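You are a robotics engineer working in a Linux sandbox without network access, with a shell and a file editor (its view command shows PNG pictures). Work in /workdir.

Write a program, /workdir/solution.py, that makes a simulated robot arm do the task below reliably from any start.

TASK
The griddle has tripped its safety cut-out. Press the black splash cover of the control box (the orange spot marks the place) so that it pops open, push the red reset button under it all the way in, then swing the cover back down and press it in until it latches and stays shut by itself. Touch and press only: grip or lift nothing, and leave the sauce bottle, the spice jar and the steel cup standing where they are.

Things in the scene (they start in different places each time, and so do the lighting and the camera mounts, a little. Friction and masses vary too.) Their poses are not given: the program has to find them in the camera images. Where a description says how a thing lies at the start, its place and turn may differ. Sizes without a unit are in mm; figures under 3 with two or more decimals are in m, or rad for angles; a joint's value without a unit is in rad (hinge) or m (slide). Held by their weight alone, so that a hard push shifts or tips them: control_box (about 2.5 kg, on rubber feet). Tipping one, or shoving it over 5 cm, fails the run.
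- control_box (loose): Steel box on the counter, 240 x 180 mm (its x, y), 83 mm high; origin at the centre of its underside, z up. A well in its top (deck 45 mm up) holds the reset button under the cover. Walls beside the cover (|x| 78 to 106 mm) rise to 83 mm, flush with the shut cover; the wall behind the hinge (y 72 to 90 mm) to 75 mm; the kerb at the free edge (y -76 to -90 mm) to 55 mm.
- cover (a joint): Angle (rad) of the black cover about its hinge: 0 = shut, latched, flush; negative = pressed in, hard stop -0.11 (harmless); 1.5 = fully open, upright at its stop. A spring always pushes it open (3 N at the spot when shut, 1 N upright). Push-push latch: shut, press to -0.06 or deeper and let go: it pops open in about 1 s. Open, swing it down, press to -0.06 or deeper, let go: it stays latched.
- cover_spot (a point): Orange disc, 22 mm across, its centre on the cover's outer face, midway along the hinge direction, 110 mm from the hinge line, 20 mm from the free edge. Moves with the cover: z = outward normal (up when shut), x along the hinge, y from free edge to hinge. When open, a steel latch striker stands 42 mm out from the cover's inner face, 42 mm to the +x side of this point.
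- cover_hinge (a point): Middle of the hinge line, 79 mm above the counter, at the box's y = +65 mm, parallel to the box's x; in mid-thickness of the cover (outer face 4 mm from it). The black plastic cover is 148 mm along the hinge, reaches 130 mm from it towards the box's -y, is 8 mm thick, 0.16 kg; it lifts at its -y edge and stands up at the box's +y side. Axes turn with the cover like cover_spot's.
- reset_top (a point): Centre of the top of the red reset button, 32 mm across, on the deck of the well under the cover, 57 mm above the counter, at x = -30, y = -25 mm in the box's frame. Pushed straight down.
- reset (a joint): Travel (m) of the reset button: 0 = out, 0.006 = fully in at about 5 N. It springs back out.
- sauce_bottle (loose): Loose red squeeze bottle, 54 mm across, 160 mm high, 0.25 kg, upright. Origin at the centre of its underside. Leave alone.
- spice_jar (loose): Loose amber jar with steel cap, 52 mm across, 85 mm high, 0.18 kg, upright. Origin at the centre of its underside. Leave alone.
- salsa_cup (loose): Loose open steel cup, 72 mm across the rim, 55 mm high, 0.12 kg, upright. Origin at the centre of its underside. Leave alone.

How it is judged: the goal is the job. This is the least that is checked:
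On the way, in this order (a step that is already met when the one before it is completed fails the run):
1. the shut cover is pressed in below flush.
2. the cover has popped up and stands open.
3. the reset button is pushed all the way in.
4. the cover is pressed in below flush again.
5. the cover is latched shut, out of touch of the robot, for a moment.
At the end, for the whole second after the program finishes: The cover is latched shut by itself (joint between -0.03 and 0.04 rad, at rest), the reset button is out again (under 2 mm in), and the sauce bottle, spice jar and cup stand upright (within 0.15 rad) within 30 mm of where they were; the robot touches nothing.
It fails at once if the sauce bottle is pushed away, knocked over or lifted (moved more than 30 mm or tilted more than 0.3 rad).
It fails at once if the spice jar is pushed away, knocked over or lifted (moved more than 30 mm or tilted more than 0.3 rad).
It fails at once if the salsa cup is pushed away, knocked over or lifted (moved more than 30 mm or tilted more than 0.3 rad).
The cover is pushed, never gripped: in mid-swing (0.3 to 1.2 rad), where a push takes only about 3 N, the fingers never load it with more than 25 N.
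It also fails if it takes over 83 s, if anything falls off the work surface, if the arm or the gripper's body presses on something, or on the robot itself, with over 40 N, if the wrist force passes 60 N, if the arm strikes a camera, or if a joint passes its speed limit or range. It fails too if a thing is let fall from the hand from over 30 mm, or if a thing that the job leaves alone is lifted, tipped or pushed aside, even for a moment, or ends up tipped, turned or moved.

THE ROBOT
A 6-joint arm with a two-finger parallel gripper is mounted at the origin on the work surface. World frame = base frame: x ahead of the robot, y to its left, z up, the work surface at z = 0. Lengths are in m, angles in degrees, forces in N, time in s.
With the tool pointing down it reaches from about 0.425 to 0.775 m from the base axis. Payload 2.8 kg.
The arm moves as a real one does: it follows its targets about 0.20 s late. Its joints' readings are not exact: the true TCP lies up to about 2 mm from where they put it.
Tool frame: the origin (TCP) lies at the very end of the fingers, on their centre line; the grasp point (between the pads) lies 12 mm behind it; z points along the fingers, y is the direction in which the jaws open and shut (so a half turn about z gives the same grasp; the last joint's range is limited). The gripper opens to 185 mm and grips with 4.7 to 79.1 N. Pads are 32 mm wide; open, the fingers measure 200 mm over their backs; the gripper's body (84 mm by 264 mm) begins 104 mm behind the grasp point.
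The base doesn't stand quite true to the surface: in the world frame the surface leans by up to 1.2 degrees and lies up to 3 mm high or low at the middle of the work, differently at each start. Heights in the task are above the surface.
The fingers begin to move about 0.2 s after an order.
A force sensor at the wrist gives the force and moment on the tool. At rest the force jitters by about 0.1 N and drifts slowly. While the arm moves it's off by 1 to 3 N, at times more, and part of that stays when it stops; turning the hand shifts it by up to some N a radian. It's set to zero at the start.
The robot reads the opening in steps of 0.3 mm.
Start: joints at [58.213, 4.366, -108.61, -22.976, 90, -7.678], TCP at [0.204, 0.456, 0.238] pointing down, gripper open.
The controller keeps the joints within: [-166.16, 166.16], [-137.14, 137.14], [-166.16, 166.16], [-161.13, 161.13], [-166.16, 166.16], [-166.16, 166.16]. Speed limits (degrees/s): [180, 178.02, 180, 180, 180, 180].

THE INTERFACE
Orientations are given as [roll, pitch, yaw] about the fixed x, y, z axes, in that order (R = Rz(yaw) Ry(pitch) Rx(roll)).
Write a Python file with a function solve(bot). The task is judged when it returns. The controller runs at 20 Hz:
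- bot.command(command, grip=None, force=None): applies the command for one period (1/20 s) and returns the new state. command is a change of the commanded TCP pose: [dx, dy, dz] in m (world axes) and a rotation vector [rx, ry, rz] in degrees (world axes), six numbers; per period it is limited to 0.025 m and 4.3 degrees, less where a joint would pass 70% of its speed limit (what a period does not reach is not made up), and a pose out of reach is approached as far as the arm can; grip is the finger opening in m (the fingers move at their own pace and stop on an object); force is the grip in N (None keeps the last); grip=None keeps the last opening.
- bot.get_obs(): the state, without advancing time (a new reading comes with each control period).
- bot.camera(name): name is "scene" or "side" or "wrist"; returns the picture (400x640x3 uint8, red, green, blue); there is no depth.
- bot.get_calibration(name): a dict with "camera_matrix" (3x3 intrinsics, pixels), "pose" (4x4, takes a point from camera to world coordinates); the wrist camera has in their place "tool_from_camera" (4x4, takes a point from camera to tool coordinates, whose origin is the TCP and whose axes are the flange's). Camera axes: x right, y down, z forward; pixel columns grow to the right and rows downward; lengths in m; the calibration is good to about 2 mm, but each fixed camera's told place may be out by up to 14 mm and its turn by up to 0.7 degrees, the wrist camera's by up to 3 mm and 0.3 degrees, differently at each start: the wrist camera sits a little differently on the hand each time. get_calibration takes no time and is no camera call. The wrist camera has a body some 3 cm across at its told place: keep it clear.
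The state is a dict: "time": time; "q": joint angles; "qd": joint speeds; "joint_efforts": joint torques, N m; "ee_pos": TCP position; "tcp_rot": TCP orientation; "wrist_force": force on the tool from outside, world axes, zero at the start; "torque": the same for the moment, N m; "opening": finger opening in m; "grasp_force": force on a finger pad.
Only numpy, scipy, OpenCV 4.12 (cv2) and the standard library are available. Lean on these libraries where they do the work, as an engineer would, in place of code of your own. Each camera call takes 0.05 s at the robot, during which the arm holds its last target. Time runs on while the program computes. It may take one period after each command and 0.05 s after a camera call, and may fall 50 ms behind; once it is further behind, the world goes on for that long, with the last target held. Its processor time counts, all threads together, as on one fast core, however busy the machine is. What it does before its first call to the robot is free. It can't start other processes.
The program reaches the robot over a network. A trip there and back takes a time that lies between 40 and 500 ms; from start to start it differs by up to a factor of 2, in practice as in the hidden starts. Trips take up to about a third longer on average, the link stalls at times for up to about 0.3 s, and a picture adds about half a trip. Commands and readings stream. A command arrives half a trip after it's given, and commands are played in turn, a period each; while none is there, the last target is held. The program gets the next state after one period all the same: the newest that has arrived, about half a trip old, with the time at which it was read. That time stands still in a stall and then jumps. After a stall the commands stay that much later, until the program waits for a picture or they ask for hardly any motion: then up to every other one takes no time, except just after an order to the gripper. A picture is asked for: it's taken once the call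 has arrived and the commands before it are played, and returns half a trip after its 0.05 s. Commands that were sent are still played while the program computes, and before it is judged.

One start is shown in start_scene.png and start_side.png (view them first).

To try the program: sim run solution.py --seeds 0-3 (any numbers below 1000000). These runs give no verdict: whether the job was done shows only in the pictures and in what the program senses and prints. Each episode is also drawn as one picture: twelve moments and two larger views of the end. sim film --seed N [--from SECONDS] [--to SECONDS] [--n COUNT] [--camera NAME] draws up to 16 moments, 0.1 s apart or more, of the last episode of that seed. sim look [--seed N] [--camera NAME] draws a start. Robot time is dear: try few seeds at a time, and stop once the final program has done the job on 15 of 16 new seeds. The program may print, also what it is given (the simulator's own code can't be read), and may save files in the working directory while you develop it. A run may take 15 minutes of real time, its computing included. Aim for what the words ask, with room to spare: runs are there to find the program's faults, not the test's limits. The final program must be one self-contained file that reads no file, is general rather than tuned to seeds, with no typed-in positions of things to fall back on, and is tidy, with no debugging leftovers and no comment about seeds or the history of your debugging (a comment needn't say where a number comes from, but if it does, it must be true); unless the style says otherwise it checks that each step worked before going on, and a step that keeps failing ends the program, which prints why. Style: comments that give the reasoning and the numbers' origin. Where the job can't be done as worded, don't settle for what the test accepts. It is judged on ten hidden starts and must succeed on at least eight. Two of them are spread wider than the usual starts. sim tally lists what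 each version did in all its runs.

View /workdir/start_scene.png

View /workdir/start_side.png

```bash
cd /workdir; ls -la; sim --help; sim run --help; sim look --help; sim film --help; nproc
```

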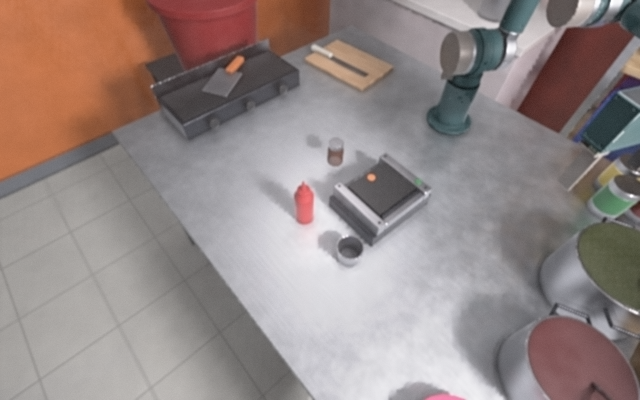

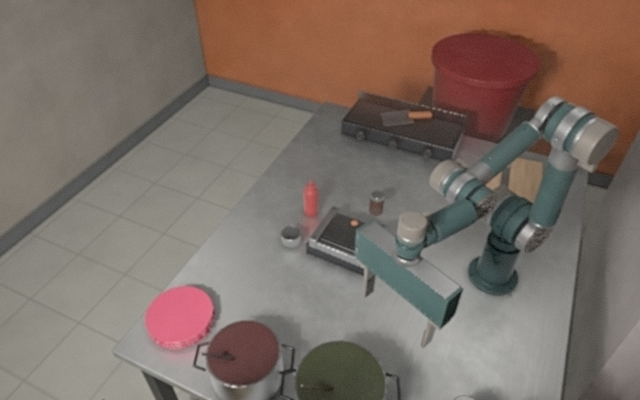

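```text
total 640
drwxr-xr-x  3 agent agent   4096 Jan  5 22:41 .
drwxr-xr-x 23 root  root    4096 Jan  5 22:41 ..
drwxr-xr-x  2 agent agent   4096 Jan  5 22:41 pics
-rw-r--r--  1 agent agent 313924 Jan  1  1970 start_scene.png
-rw-r--r--  1 agent agent 324267 Jan  1  1970 start_side.png
usage: sim [-h] {run,look,film,tally} ...

positional arguments:
  {run,look,film,tally}

options:
  -h, --help            show this help message and exit
usage: sim run [-h] [--seeds SEEDS] [--film] program

positional arguments:
  program

options:
  -h, --help     show this help message and exit
  --seeds SEEDS
  --film
usage: sim look [-h] [--seed SEED] [--camera CAMERA]

options:
  -h, --help       show this help message and exit
  --seed SEED
  --camera CAMERA
usage: sim film [-h] [--seed SEED] [--from START] [--to STOP] [--n N]
                [--camera CAMERA]

options:
  -h, --help       show this help message and exit
  --seed SEED
  --from START
  --to STOP
  --n N
  --camera CAMERA
4
```

```bash
cd /workdir; for s in 0 1 2 3 4 5 6 7 8 9 10 11; do sim look --seed $s --camera scene; done; sim look --seed 0 --camera wrist; ls pics; python3 -c "import cv2,scipy,matplotlib;print(cv2.__version__)"
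```

```text
picture: /workdir/pics/look_1.png
picture: /workdir/pics/look_2.png
picture: /workdir/pics/look_3.png
picture: /workdir/pics/look_4.png
picture: /workdir/pics/look_5.png
picture: /workdir/pics/look_6.png
picture: /workdir/pics/look_7.png
picture: /workdir/pics/look_8.png
picture: /workdir/pics/look_9.png
picture: /workdir/pics/look_10.png
picture: /workdir/pics/look_11.png
picture: /workdir/pics/look_12.png
picture: /workdir/pics/look_13.png
look_1.png
look_10.png
look_11.png
look_12.png
look_13.png
look_2.png
look_3.png
look_4.png
look_5.png
look_6.png
look_7.png
look_8.png
look_9.png
Traceback (most recent call last):
  File "<string>", line 1, in <module>
    import cv2,scipy,matplotlib;print(cv2.__version__)
    ^^^^^^^^^^^^^^^^^^^^^^^^^^^
ModuleNotFoundError: No module named 'matplotlib'
```

```bash
cd /workdir; python3 -c "
import cv2,numpy as np
im=[cv2.imread(f'pics/look_{i}.png') for i in range(1,13)]
print(im[0].shape)
im=[cv2.resize(i,(640,400)) for i in im]
cv2.imwrite('m.png',np.vstack([np.hstack(im[i:i+3]) for i in range(0,12,3)]))"
```

View /workdir/m.png

View /workdir/pics/look_13.png

```text
(400, 640, 3)
```

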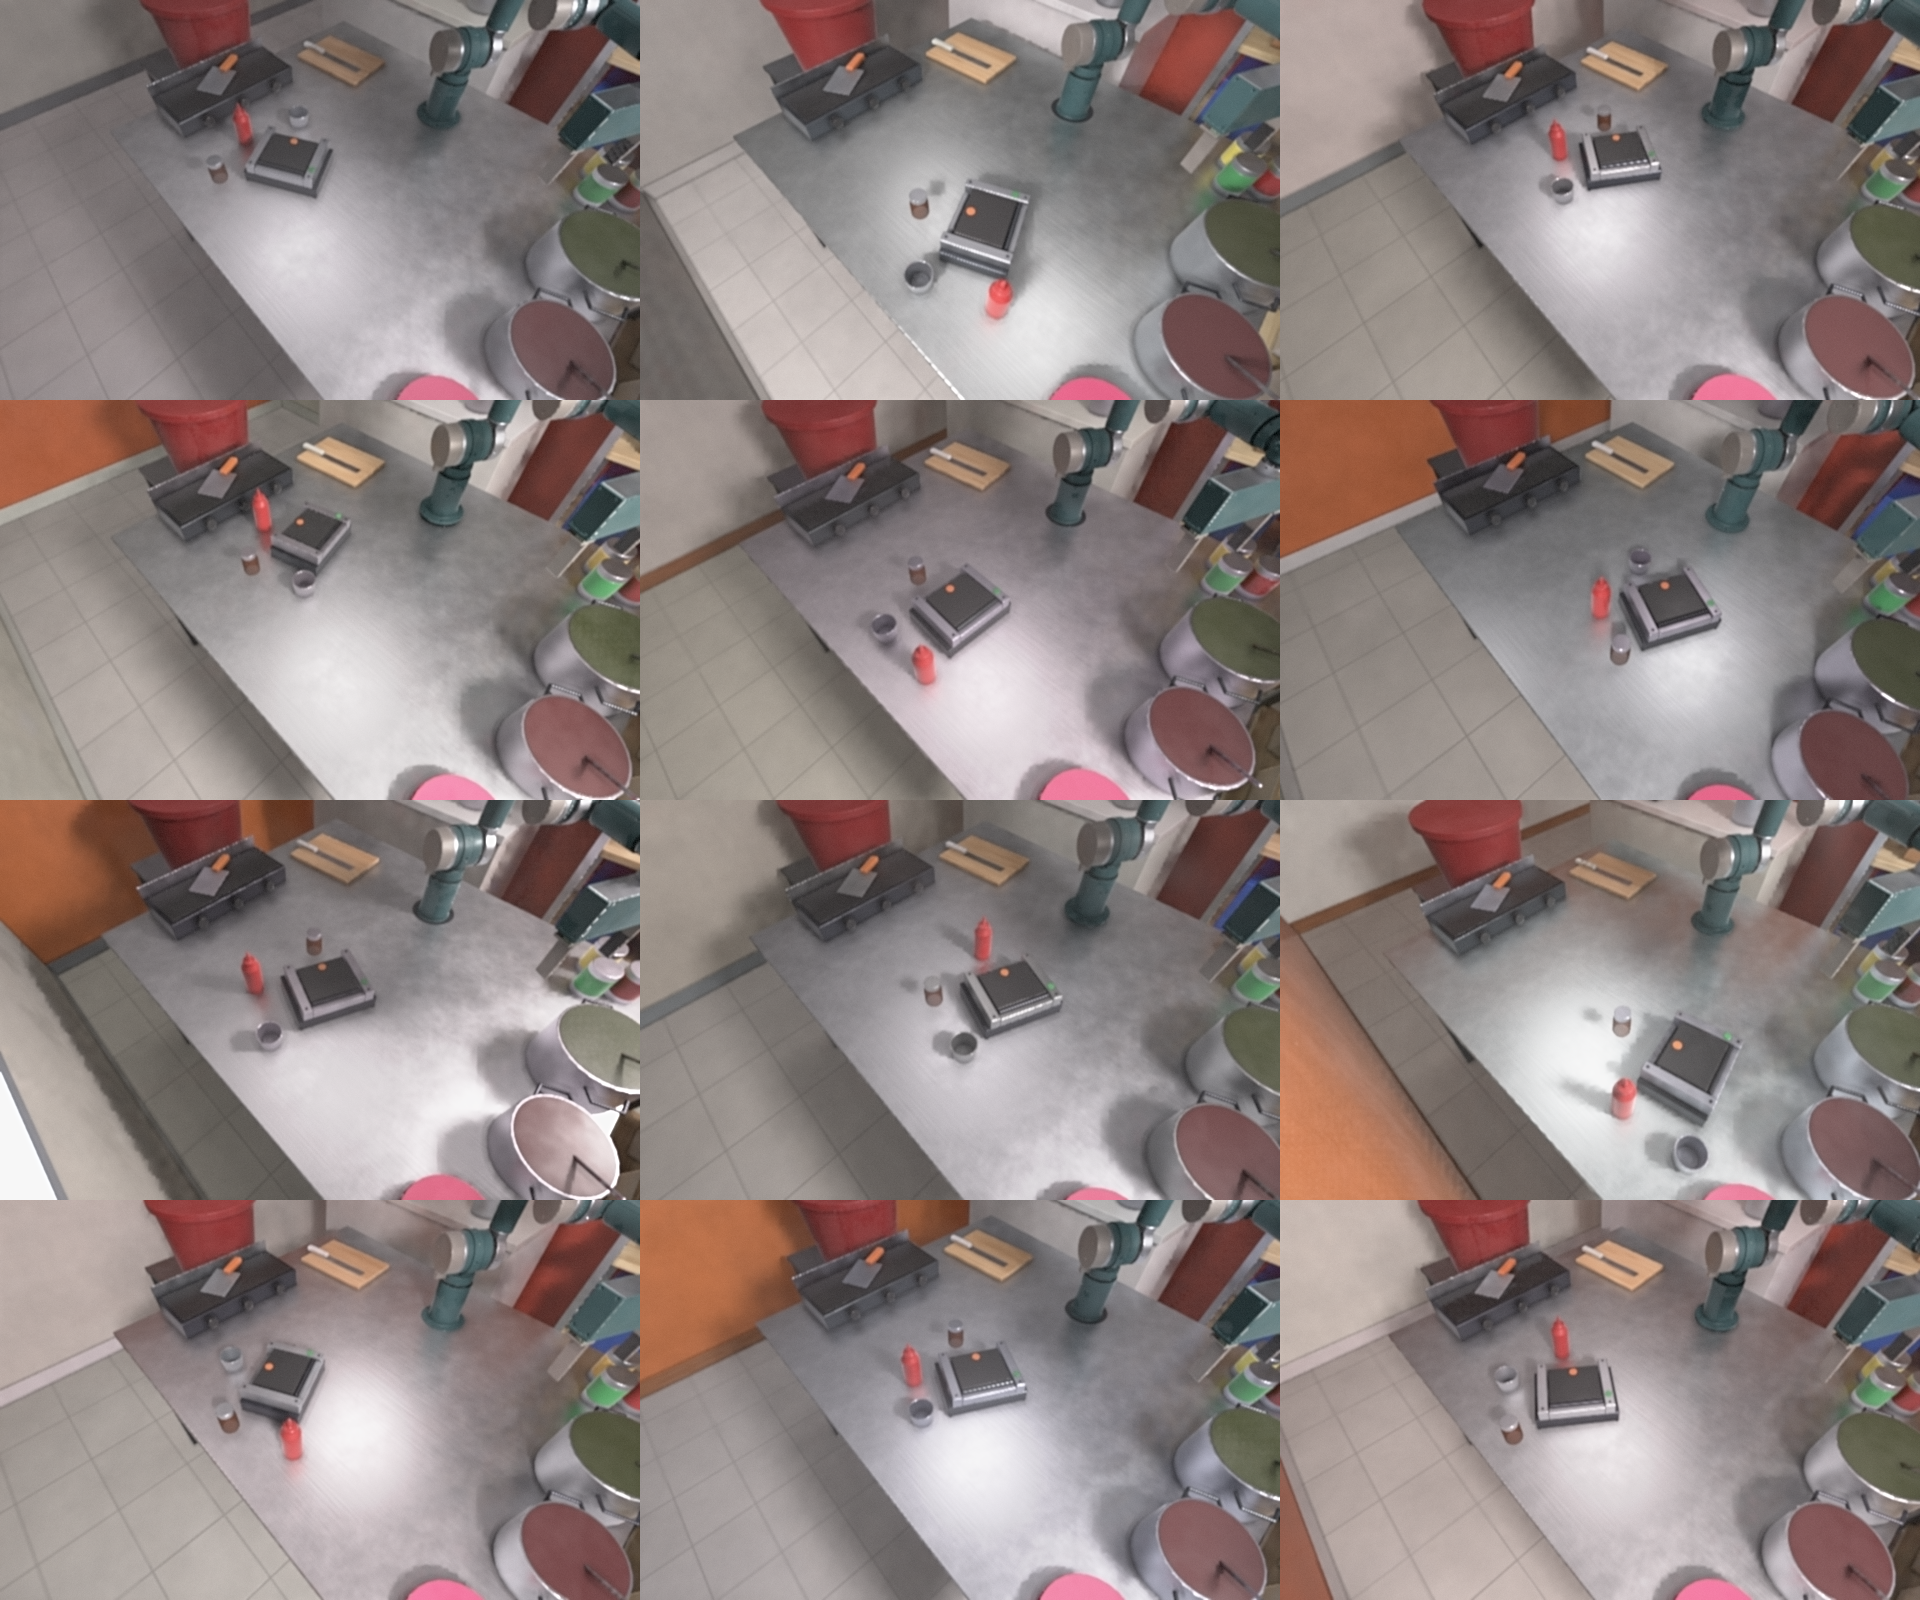

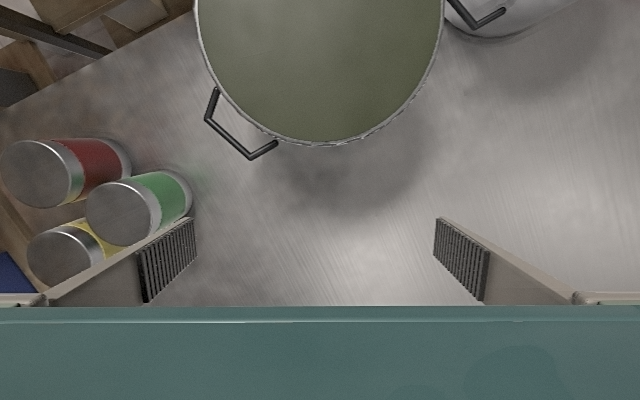

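```bash
cd /workdir; mkdir -p d; cat > p0.py <<'E'
import numpy as np,cv2,pickle
def solve(bot):
    np.set_printoptions(precision=4,suppress=True)
    print(bot.get_obs())
    c={n:bot.get_calibration(n) for n in('scene','side','wrist')}
    print(c)
    pickle.dump(c,open('d/cal0.pkl','wb'))
    for n in ('scene','side'):
        cv2.imwrite(f'd/p0_{n}.png',bot.camera(n)[...,::-1]); print(bot.get_obs()['time'])
E
sim run p0.py --seeds 0; ls d
```

```text
seed 0: ran (2.05 s)
  peaks (forces smoothed over 0.04 s; joint_speed as a share of its limit): {'wrist_N': 0.03, 'joint_speed': 0.0}
  printed:
    {'time': 0.0, 'q': array([  58.2116,    4.3971, -108.6569,  -22.9451,   90.0004,   -7.6805]), 'qd': array([ 0.0846, -0.0386, -0.1585, -0.0841, -0.1378,  0.0117]), 'joint_efforts': array([ -0.0537, -27.914 ,  18.0255,  -5.4208,  -0.0202,   0.014 ]), 'ee_pos': array([0.204 , 0.456 , 0.2377]), 'tcp_rot': array([-179.985 ,    0.1079,   65.8921]), 'wrist_force': array([0., 0., 0.]), 'torque': array([-0.0001, -0.0008,  0.0005]), 'grasp_force': 0.0, 'opening': 0.184704}
    {'scene': {'camera_matrix': array([[332.9804,   0.    , 318.4687],
           [  0.    , 332.9804, 195.9585],
           [  0.    ,   0.    ,   1.    ]]), 'pose': array([[-0.7315,  0.5437, -0.4115,  1.0043],
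           [ 0.6815,  0.6022, -0.4159,  0.4057],
           [ 0.0216, -0.5847, -0.811 ,  0.8442],
           [ 0.    ,  0.    ,  0.    ,  1.    ]])}, 'side': {'camera_matrix': array([[495.3257,   0.    , 312.8579],
           [  0.    , 495.3257, 202.6341],
           [  0.    ,   0.    ,   1.    ]]), 'pose': array([[-0.8985, -0.3187,  0.302 ,  0.0953],
           [-0.4388,  0.6308, -0.64  ,  1.1324],
           [ 0.0135, -0.7075, -0.7066,  1.3121],
           [ 0.    ,  0.    ,  0.    ,  1.    ]])}, 'wrist': {'camera_matrix': array([[283.0536,   0.    , 320.1472],
           [  0.    , 283.0536, 202.4976],
           [  0.    ,   0.    ,   1.    ]]), 'tool_from_camera': array([[ 0.0002, -0.9749, -0.2227,  0.0723],
           [ 1.    ,  0.0001,  0.0001,  0.006 ],
           [-0.0001, -0.2227,  0.9749, -0.2111],
           [ 0.    ,  0.    ,  0.    ,  1.    ]])}}
    0.25
    0.65
1 run
cal0.pkl
p0_scene.png
p0_side.png
```

```bash
cd /workdir; cat > t1.py <<'E'
import cv2,numpy as np,pickle
c=pickle.load(open('d/cal0.pkl','rb'))['scene'];K=c['camera_matrix'];T=c['pose']
out=[]
for f in [f'pics/look_{i}.png' for i in range(1,12)]+['start_scene.png']:
    im=cv2.imread(f);h=cv2.cvtColor(im,cv2.COLOR_BGR2HSV)
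    m=cv2.inRange(h,(4,90,110),(22,255,255))
    n,l,st,ce=cv2.connectedComponentsWithStats(m)
    best=None
    for i in range(1,n):
        if 10<st[i,4]<120:
            d=T[:3,:3]@np.linalg.solve(K,[*ce[i],1]);p=T[:3,3]+d*(0.083-T[2,3])/d[2]
            u,v=ce[i].round().astype(int)
            ring=np.median(h[max(v-7,0):v+8,max(u-7,0):u+8,2])
            if .3<np.hypot(*p[:2])<.9 and p[0]>.2 and p[1]>-.45:
                print(f,st[i,4],p.round(3),np.hypot(*p[:2]).round(3),h[v,u],ring)
                if best is None or ring-h[v,u,2]<best[0]:best=(ring-h[v,u,2],p)
    p=best[1];g=np.mgrid[-.25:.25:400j,-.25:.25:400j]
    P=np.stack([p[0]-g[0],p[1]+.04-g[1],g[0]*0+.083],-1);q=((P-T[:3,3])@T[:3,:3])@K.T
    out.append(cv2.remap(im,(q[...,0]/q[...,2]).astype('f4'),(q[...,1]/q[...,2]).astype('f4'),cv2.INTER_CUBIC))
cv2.imwrite('m.png',np.vstack([np.hstack(out[i:i+4]) for i in range(0,12,4)]))
E
python3 t1.py
```

View /workdir/m.png

```text
pics/look_1.png 15 [ 0.529 -0.198  0.083] 0.565 [  9 102 182] 88.0
pics/look_2.png 85 [0.628 0.073 0.083] 0.632 [ 10 128 236] 95.0
pics/look_3.png 35 [ 0.418 -0.118  0.083] 0.435 [  9 106 211] 101.0
pics/look_4.png 46 [ 0.455 -0.253  0.083] 0.521 [ 10 108 219] 85.0
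pics/look_4.png 22 [ 0.685 -0.209  0.083] 0.716 [  8 101 116] 121.0
pics/look_5.png 62 [ 0.618 -0.023  0.083] 0.619 [  8 120 216] 94.0
pics/look_6.png 62 [0.449 0.115 0.083] 0.463 [  8 126 206] 86.0
pics/look_7.png 34 [ 0.537 -0.059  0.083] 0.54 [  9 109 171] 94.0
pics/look_8.png 58 [0.456 0.041 0.083] 0.458 [  9 120 216] 93.0
pics/look_9.png 114 [ 0.256 -0.416  0.083] 0.488 [ 13  92 178] 170.0
pics/look_9.png 69 [0.573 0.262 0.083] 0.63 [ 11 124 236] 106.0
pics/look_10.png 62 [ 0.654 -0.166  0.083] 0.675 [  9 121 227] 92.0
pics/look_11.png 26 [ 0.476 -0.061  0.083] 0.48 [  8 107 221] 114.0
start_scene.png 29 [0.455 0.068 0.083] 0.46 [ 10 111 236] 104.0
```

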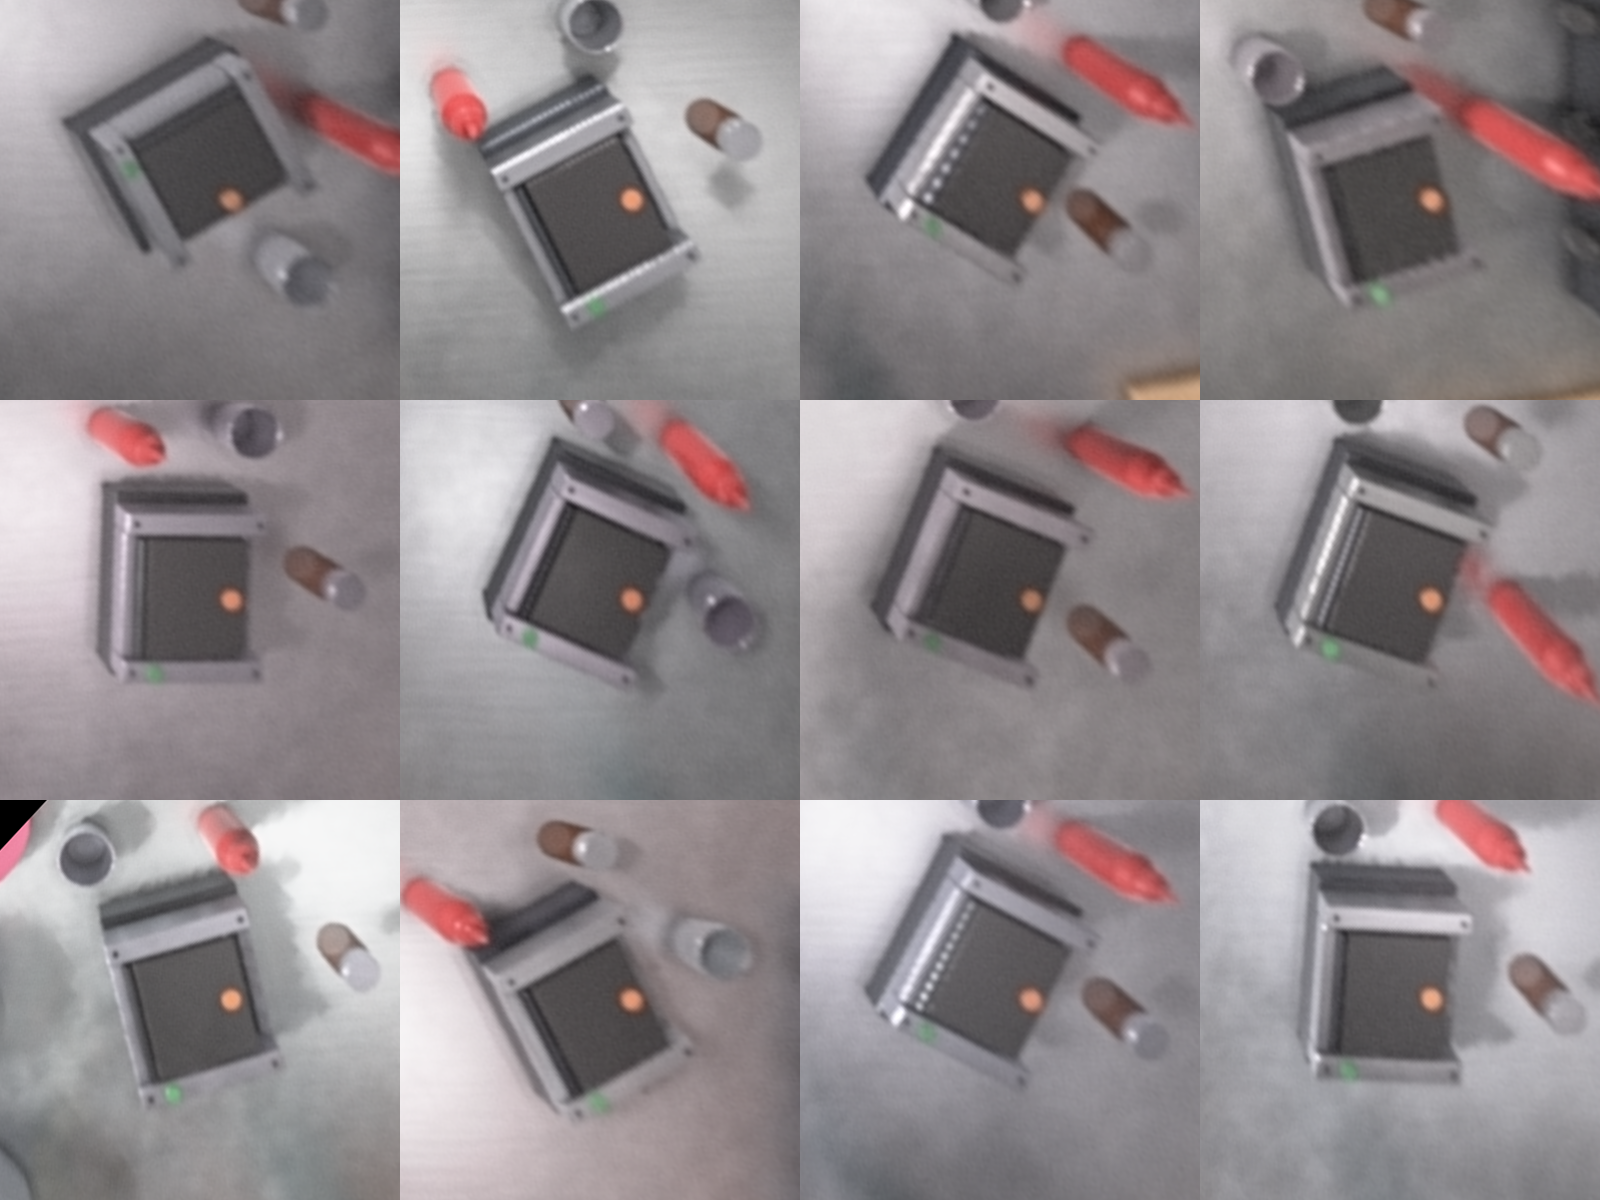

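```bash
cd /workdir; cat > base.py <<'E'
import cv2
import numpy as np
from scipy.ndimage import map_coordinates
from scipy.optimize import least_squares
from scipy.spatial.transform import Rotation
DT=0.05
TOP=0.083
SPOT=np.array([0,-0.045,TOP])
class Failure(Exception): pass
class Box:
    def __init__(self, origin, yaw):
        self.origin=np.array(origin,float); self.yaw=yaw
        self.rot=Rotation.from_euler('z',yaw,degrees=True).as_matrix()
    def world(self,p): return np.asarray(p)@self.rot.T+self.origin
    def local(self,p): return (np.asarray(p)-self.origin)@self.rot
class View:
    def __init__(s,image,K,pose):
        s.image=image;s.K=np.asarray(K);s.rot=pose[:3,:3];s.eye=pose[:3,3]
        s.grey=cv2.cvtColor(image,cv2.COLOR_RGB2GRAY).astype(np.float32)
    def project(s,p):
        q=(p-s.eye)@s.rot@s.K.T
        return q[...,:2]/q[...,2:]
    def on_plane(s,px,z):
        px=np.asarray(px,float)
        rays=np.concatenate([px,np.ones_like(px[...,:1])],-1)@np.linalg.inv(s.K).T@s.rot.T
        return s.eye+rays*(z-s.eye[2])/rays[...,2:]
    def brightness(s,p):
        px=s.project(p)
        return map_coordinates(s.grey,[px[...,1],px[...,0]],order=1,mode='nearest')
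    def discs(s,mask,z,diameter):
        _,_,st,ce=cv2.connectedComponentsWithStats(mask)
        for a,c in zip(st[1:,4],ce[1:]):
            if a<6: continue
            p,pu,pv=s.on_plane(c+np.array([[0,0],[1,0],[0,1]]),z)
            d=np.sqrt(4/np.pi*a*np.linalg.norm(np.cross(pu-p,pv-p)))
            if .55<d/diameter<1.6: yield p
    def orange(s):
        return cv2.inRange(cv2.cvtColor(s.image,cv2.COLOR_RGB2HSV),(4,65,90),(25,255,255))
def grid(xs,ys): return np.array([[x,y,TOP] for x in xs for y in ys])
DARK=grid(np.linspace(-.064,.064,8),np.linspace(-.02,.05,5))
DARK=np.vstack([DARK,grid([-.064,-.045,.045,.064],[-.055,-.04])])
BRIGHT=grid([-.098,-.086,.086,.098],np.linspace(-.06,.06,9))
def match_cover(view):
    pts=np.vstack([DARK,BRIGHT])-SPOT
    t=np.r_[np.zeros(len(DARK)),np.ones(len(BRIGHT))];t=(t-t.mean())/t.std()
    yaws=np.arange(-180,180,2.)
    R=Rotation.from_euler('z',yaws[:,None],degrees=True).as_matrix()
    turned=pts@R.transpose(0,2,1)
    best=(0,None)
    for spot in view.discs(view.orange(),TOP,.022):
        g=np.log(view.brightness(spot+turned)+10)
        sc=(g*t).mean(1)/(g.std(1)+.02)
        i=sc.argmax()
        if DEBUG: print('  cand',spot.round(3),sc[i].round(2),yaws[i])
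        if sc[i]>best[0]: best=(sc[i],Box(spot-R[i]@SPOT,yaws[i]))
    return best
DEBUG=0
def wrap(a): return (a+180)%360-180
def down(yaw): return Rotation.from_euler('xyz',[180,0,yaw],degrees=True)
class Arm:
    def __init__(s,bot):
        s.bot=bot;s.state=bot.get_obs();s.pos=np.array(s.state['ee_pos']);s.yaw=s.state['tcp_rot'][2];s.log=[]
    def step(s,pos=None,yaw=None):
        pos=s.pos if pos is None else np.array(pos);yaw=s.yaw if yaw is None else yaw
        s.state=s.bot.command([*(pos-s.pos),0,0,yaw-s.yaw],grip=0.,force=20)
        s.pos,s.yaw=pos,yaw
        s.log.append([s.state['time'],*pos,*s.state['ee_pos'],*s.state['wrist_force'],*s.state['q']])
    def move(s,pos,yaw=None,speed=.2):
        p0,y0=s.pos,s.yaw;yaw=y0 if yaw is None else yaw
        n=int(max(np.linalg.norm(pos-p0)/speed,abs(yaw-y0)/45,.3)/DT)+1
        for u in (1-np.cos(np.linspace(0,np.pi,n+1)[1:]))/2: s.step(p0+u*(pos-p0),y0+u*(yaw-y0))
    def wait(s,t):
        for _ in range(round(t/DT)): s.step()
    def settle(s):
        for _ in range(50):
            s.step()
            if np.linalg.norm(s.state['ee_pos']-s.pos)<.002 and np.abs(s.state['qd']).max()<.5: return
        print('unsettled',s.state['ee_pos']-s.pos)
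    def look(s,name):
        im=s.bot.camera(name);c=s.bot.get_calibration(name);s.state=s.bot.get_obs()
        if name!='wrist': return View(im,c['camera_matrix'],np.asarray(c['pose']))
        T=np.eye(4);T[:3,:3]=Rotation.from_euler('xyz',s.state['tcp_rot'],degrees=True).as_matrix();T[:3,3]=s.state['ee_pos']
        return View(im,c['camera_matrix'],T@c['tool_from_camera'])
E
cat > t2.py <<'E'
import base,pickle,time;from base import *
base.DEBUG=1
C=pickle.load(open('d/cal0.pkl','rb'))
for f in [f'pics/look_{i}.png' for i in range(1,13)]+['start_scene.png','start_side.png','d/p0_side.png']:
    c=C['side' if 'side' in f else 'scene'];t=time.time()
    s,b=match_cover(View(cv2.imread(f)[...,::-1].copy(),c['camera_matrix'],c['pose']));print(f,s,b.origin,b.yaw,time.time()-t)
E
python3 t2.py | awk '/cand/{ if ($(NF-1)>0.45) print; next}{print}'
cat base.py > p1.py; cat >> p1.py <<'E'
import pickle
def solve(bot):
    a=Arm(bot);V=[]
    def look(n):
        v=a.look(n);T=np.eye(4);T[:3,:3]=v.rot;T[:3,3]=v.eye;V.append((v.image,v.K,T));return v
    sc,b=match_cover(look('scene'));print(sc,b.origin,b.yaw)
    a.move(a.pos+[0,0,.04])
    a.move(b.world([0,.05,.26]),b.yaw-90);a.settle();print(a.state)
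    sc,b=match_cover(look('wrist'));print(sc,b.origin,b.yaw)
    a.move(b.world([0,.07,.19]),b.yaw-90);a.settle()
    sc,b=match_cover(look('wrist'));print(sc,b.origin,b.yaw)
    a.move(b.world([0,.08,.13]),b.yaw-90);a.settle()
    sc,b=match_cover(look('wrist'));print(sc,b.origin,b.yaw)
    a.move(b.world(SPOT+[0,0,.015]));a.settle();look('wrist');look('scene');a.wait(.5)
    f0=a.state['wrist_force'][2]
    while a.state['wrist_force'][2]-f0<12 and a.pos[2]>.06: a.step(a.pos-[0,0,.003*DT])
    a.wait(1)
    a.move(b.world([0,-.05,.25]),speed=.08);a.wait(1);a.move(b.world([0,.03,.25]));a.settle();look('wrist');look('scene');look('side')
    pickle.dump((V,np.array(a.log)),open('d/p1.pkl','wb'))
E
sim run p1.py --seeds 2
```

```text
  cand [ 0.53  -0.197  0.083] 0.92 -60.0
pics/look_1.png 0.9176063082024325 [ 5.68759941e-01 -1.74177502e-01 -4.16333634e-17] -60.0 0.01345062255859375
  cand [-0.419  0.153  0.083] 0.51 -80.0
  cand [-0.281  0.132  0.083] 0.56 -34.0
  cand [-0.308  0.142  0.083] 0.52 -56.0
  cand [-0.317  0.176  0.083] 0.7 -78.0
  cand [-0.279  0.163  0.083] 0.66 -56.0
  cand [-0.172  0.577  0.083] 0.47 102.0
pics/look_2.png 0.7048515504442351 [-2.72967711e-01  1.85142308e-01 -4.16333634e-17] -78.0 0.01899433135986328
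  cand [-0.936  0.159  0.083] 0.61 94.0
  cand [-0.689  0.15   0.083] 0.64 -82.0
  cand [-0.303  0.247  0.083] 0.76 -92.0
  cand [ 0.418 -0.118  0.083] 0.91 -30.0
pics/look_3.png 0.9093262024983221 [ 4.40140113e-01 -7.93583859e-02 -4.16333634e-17] -30.0 0.016542673110961914
  cand [-0.771  0.116  0.083] 0.57 -84.0
  cand [-0.869  0.185  0.083] 0.52 108.0
  cand [-0.272  0.139  0.083] 0.46 -14.0
  cand [-0.182  0.199  0.083] 0.59 76.0
  cand [0.368 0.753 0.083] 0.72 46.0
pics/look_4.png 0.715569791224478 [ 3.36112287e-01  7.84540461e-01 -4.16333634e-17] 46.0 0.017606258392333984
  cand [-0.183  0.114  0.083] 0.47 26.0
  cand [-0.181  0.228  0.083] 0.53 154.0
  cand [ 0.618 -0.021  0.083] 0.91 0.0
  cand [0.359 0.72  0.083] 0.57 42.0
  cand [0.447 0.772 0.083] 0.47 88.0
pics/look_5.png 0.9072125259735679 [ 6.18067199e-01  2.35706905e-02 -4.16333634e-17] 0.0 0.018627166748046875
  cand [-0.912  0.227  0.083] 0.66 -86.0
  cand [-0.668  0.205  0.083] 0.56 30.0
  cand [-0.622  0.179  0.083] 0.55 38.0
  cand [-0.607  0.208  0.083] 0.63 -102.0
  cand [-0.56   0.181  0.083] 0.61 -82.0
  cand [-0.594  0.234  0.083] 0.61 82.0
  cand [0.449 0.115 0.083] 0.91 -24.0
pics/look_6.png 0.9125668907564912 [ 4.67003568e-01  1.55911973e-01 -5.55111512e-17] -24.0 0.016128063201904297
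  cand [-0.39   0.166  0.083] 0.62 -82.0
  cand [-0.255  0.229  0.083] 0.59 -174.0
  cand [-0.204  0.562  0.083] 0.59 86.0
  cand [ 0.535 -0.059  0.083] 0.9 -22.0
  cand [-0.098  0.589  0.083] 0.47 14.0
  cand [0.315 0.744 0.083] 0.48 -46.0
pics/look_7.png 0.9031375044525034 [ 5.52258666e-01 -1.72588933e-02 -4.16333634e-17] -22.0 0.01849365234375
  cand [-0.9    0.113  0.083] 0.62 -82.0
  cand [-0.946  0.225  0.083] 0.5 114.0
  cand [-0.024  0.51   0.083] 0.58 126.0
pics/look_8.png 0.6167680536668241 [-8.55199172e-01  1.19417706e-01 -4.16333634e-17] -82.0 0.018402576446533203
  cand [ 0.776 -0.87   0.083] 0.46 40.0
  cand [-0.413  0.182  0.083] 0.5 -84.0
  cand [0.574 0.263 0.083] 0.91 16.0
pics/look_9.png 0.9118604479009749 [ 5.61164795e-01  3.05890735e-01 -5.55111512e-17] 16.0 0.0214998722076416
  cand [-0.696  0.238  0.083] 0.62 108.0
  cand [-0.608  0.224  0.083] 0.62 88.0
  cand [ 0.654 -0.167  0.083] 0.93 26.0
pics/look_10.png 0.9298379509287302 [ 6.34359624e-01 -1.26339296e-01 -1.52655666e-16] 26.0 0.01703047752380371
  cand [ 0.476 -0.06   0.083] 0.89 -28.0
  cand [0.001 0.499 0.083] 0.49 132.0
  cand [0.38  0.759 0.083] 0.69 42.0
  cand [0.436 0.785 0.083] 0.62 70.0
pics/look_11.png 0.8850418037646817 [ 4.97388499e-01 -1.98557329e-02 -4.16333634e-17] -28.0 0.014931917190551758
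  cand [-0.128  0.262  0.083] 0.68 110.0
pics/look_12.png 0.6807703637973681 [-1.69850932e-01  2.46731856e-01 -1.52655666e-16] 110.0 0.012163877487182617
  cand [0.456 0.069 0.083] 0.86 -4.0
start_scene.png 0.863969528741816 [ 4.58665503e-01  1.13454302e-01 -4.16333634e-17] -4.0 0.010716438293457031
  cand [ 0.059 -1.07   0.083] 0.49 -168.0
  cand [-0.272 -0.663  0.083] 0.56 148.0
  cand [0.455 0.042 0.083] 0.64 -22.0
start_side.png 0.6415528927308397 [ 4.72197388e-01  8.35212942e-02 -4.16333634e-17] -22.0 0.012819051742553711
  cand [ 0.531 -0.168  0.083] 0.91 -60.0
d/p0_side.png 0.9122909094617512 [ 5.70240357e-01 -1.45478968e-01 -4.16333634e-17] -60.0 0.011583328247070312
seed 2: ran (28.65 s)
  peaks (forces smoothed over 0.04 s; joint_speed as a share of its limit): {'wrist_N': 25.87, 'joint_speed': 0.24}
  printed:
    0.9097978703583487 [ 4.71779984e-01 -7.46386517e-02 -4.16333634e-17] -34.0
    {'time': 5.35, 'q': array([ -11.39287652,    3.21300219, -104.94938061,  -18.14287256,
             90.00291817,  112.55337218]), 'qd': array([-0.03565801,  0.29918961,  0.37667514, -0.11045125, -0.04293791,
            0.34566507]), 'joint_efforts': array([-5.10009419e+00, -1.09268360e+01,  2.50516765e+01, -8.20678588e+00,
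           -1.76432975e-02,  6.73540132e-01]), 'ee_pos': array([ 0.49972976, -0.03252091,  0.26072578]), 'tcp_rot': array([ 1.79980863e+02, -4.78803200e-03, -1.23946248e+02]), 'wrist_force': array([-2.36306471,  1.38428346,  0.09766728]), 'torque': array([-0.02955699, -0.01351995,  0.00073229]), 'grasp_force': 0.0, 'opening': 0.000312}
    0.934893898291101 [ 4.64741736e-01 -9.33973332e-02  1.38777878e-17] -32.0
    0.9334552921678757 [ 4.62762713e-01 -9.26256602e-02  1.38777878e-17] -30.0
    0.9170001652706335 [ 4.63534246e-01 -9.34979468e-02  1.38777878e-17] -32.0
seed 2 drawn, picture: /workdir/pics/film_2_2.png
1 run
```

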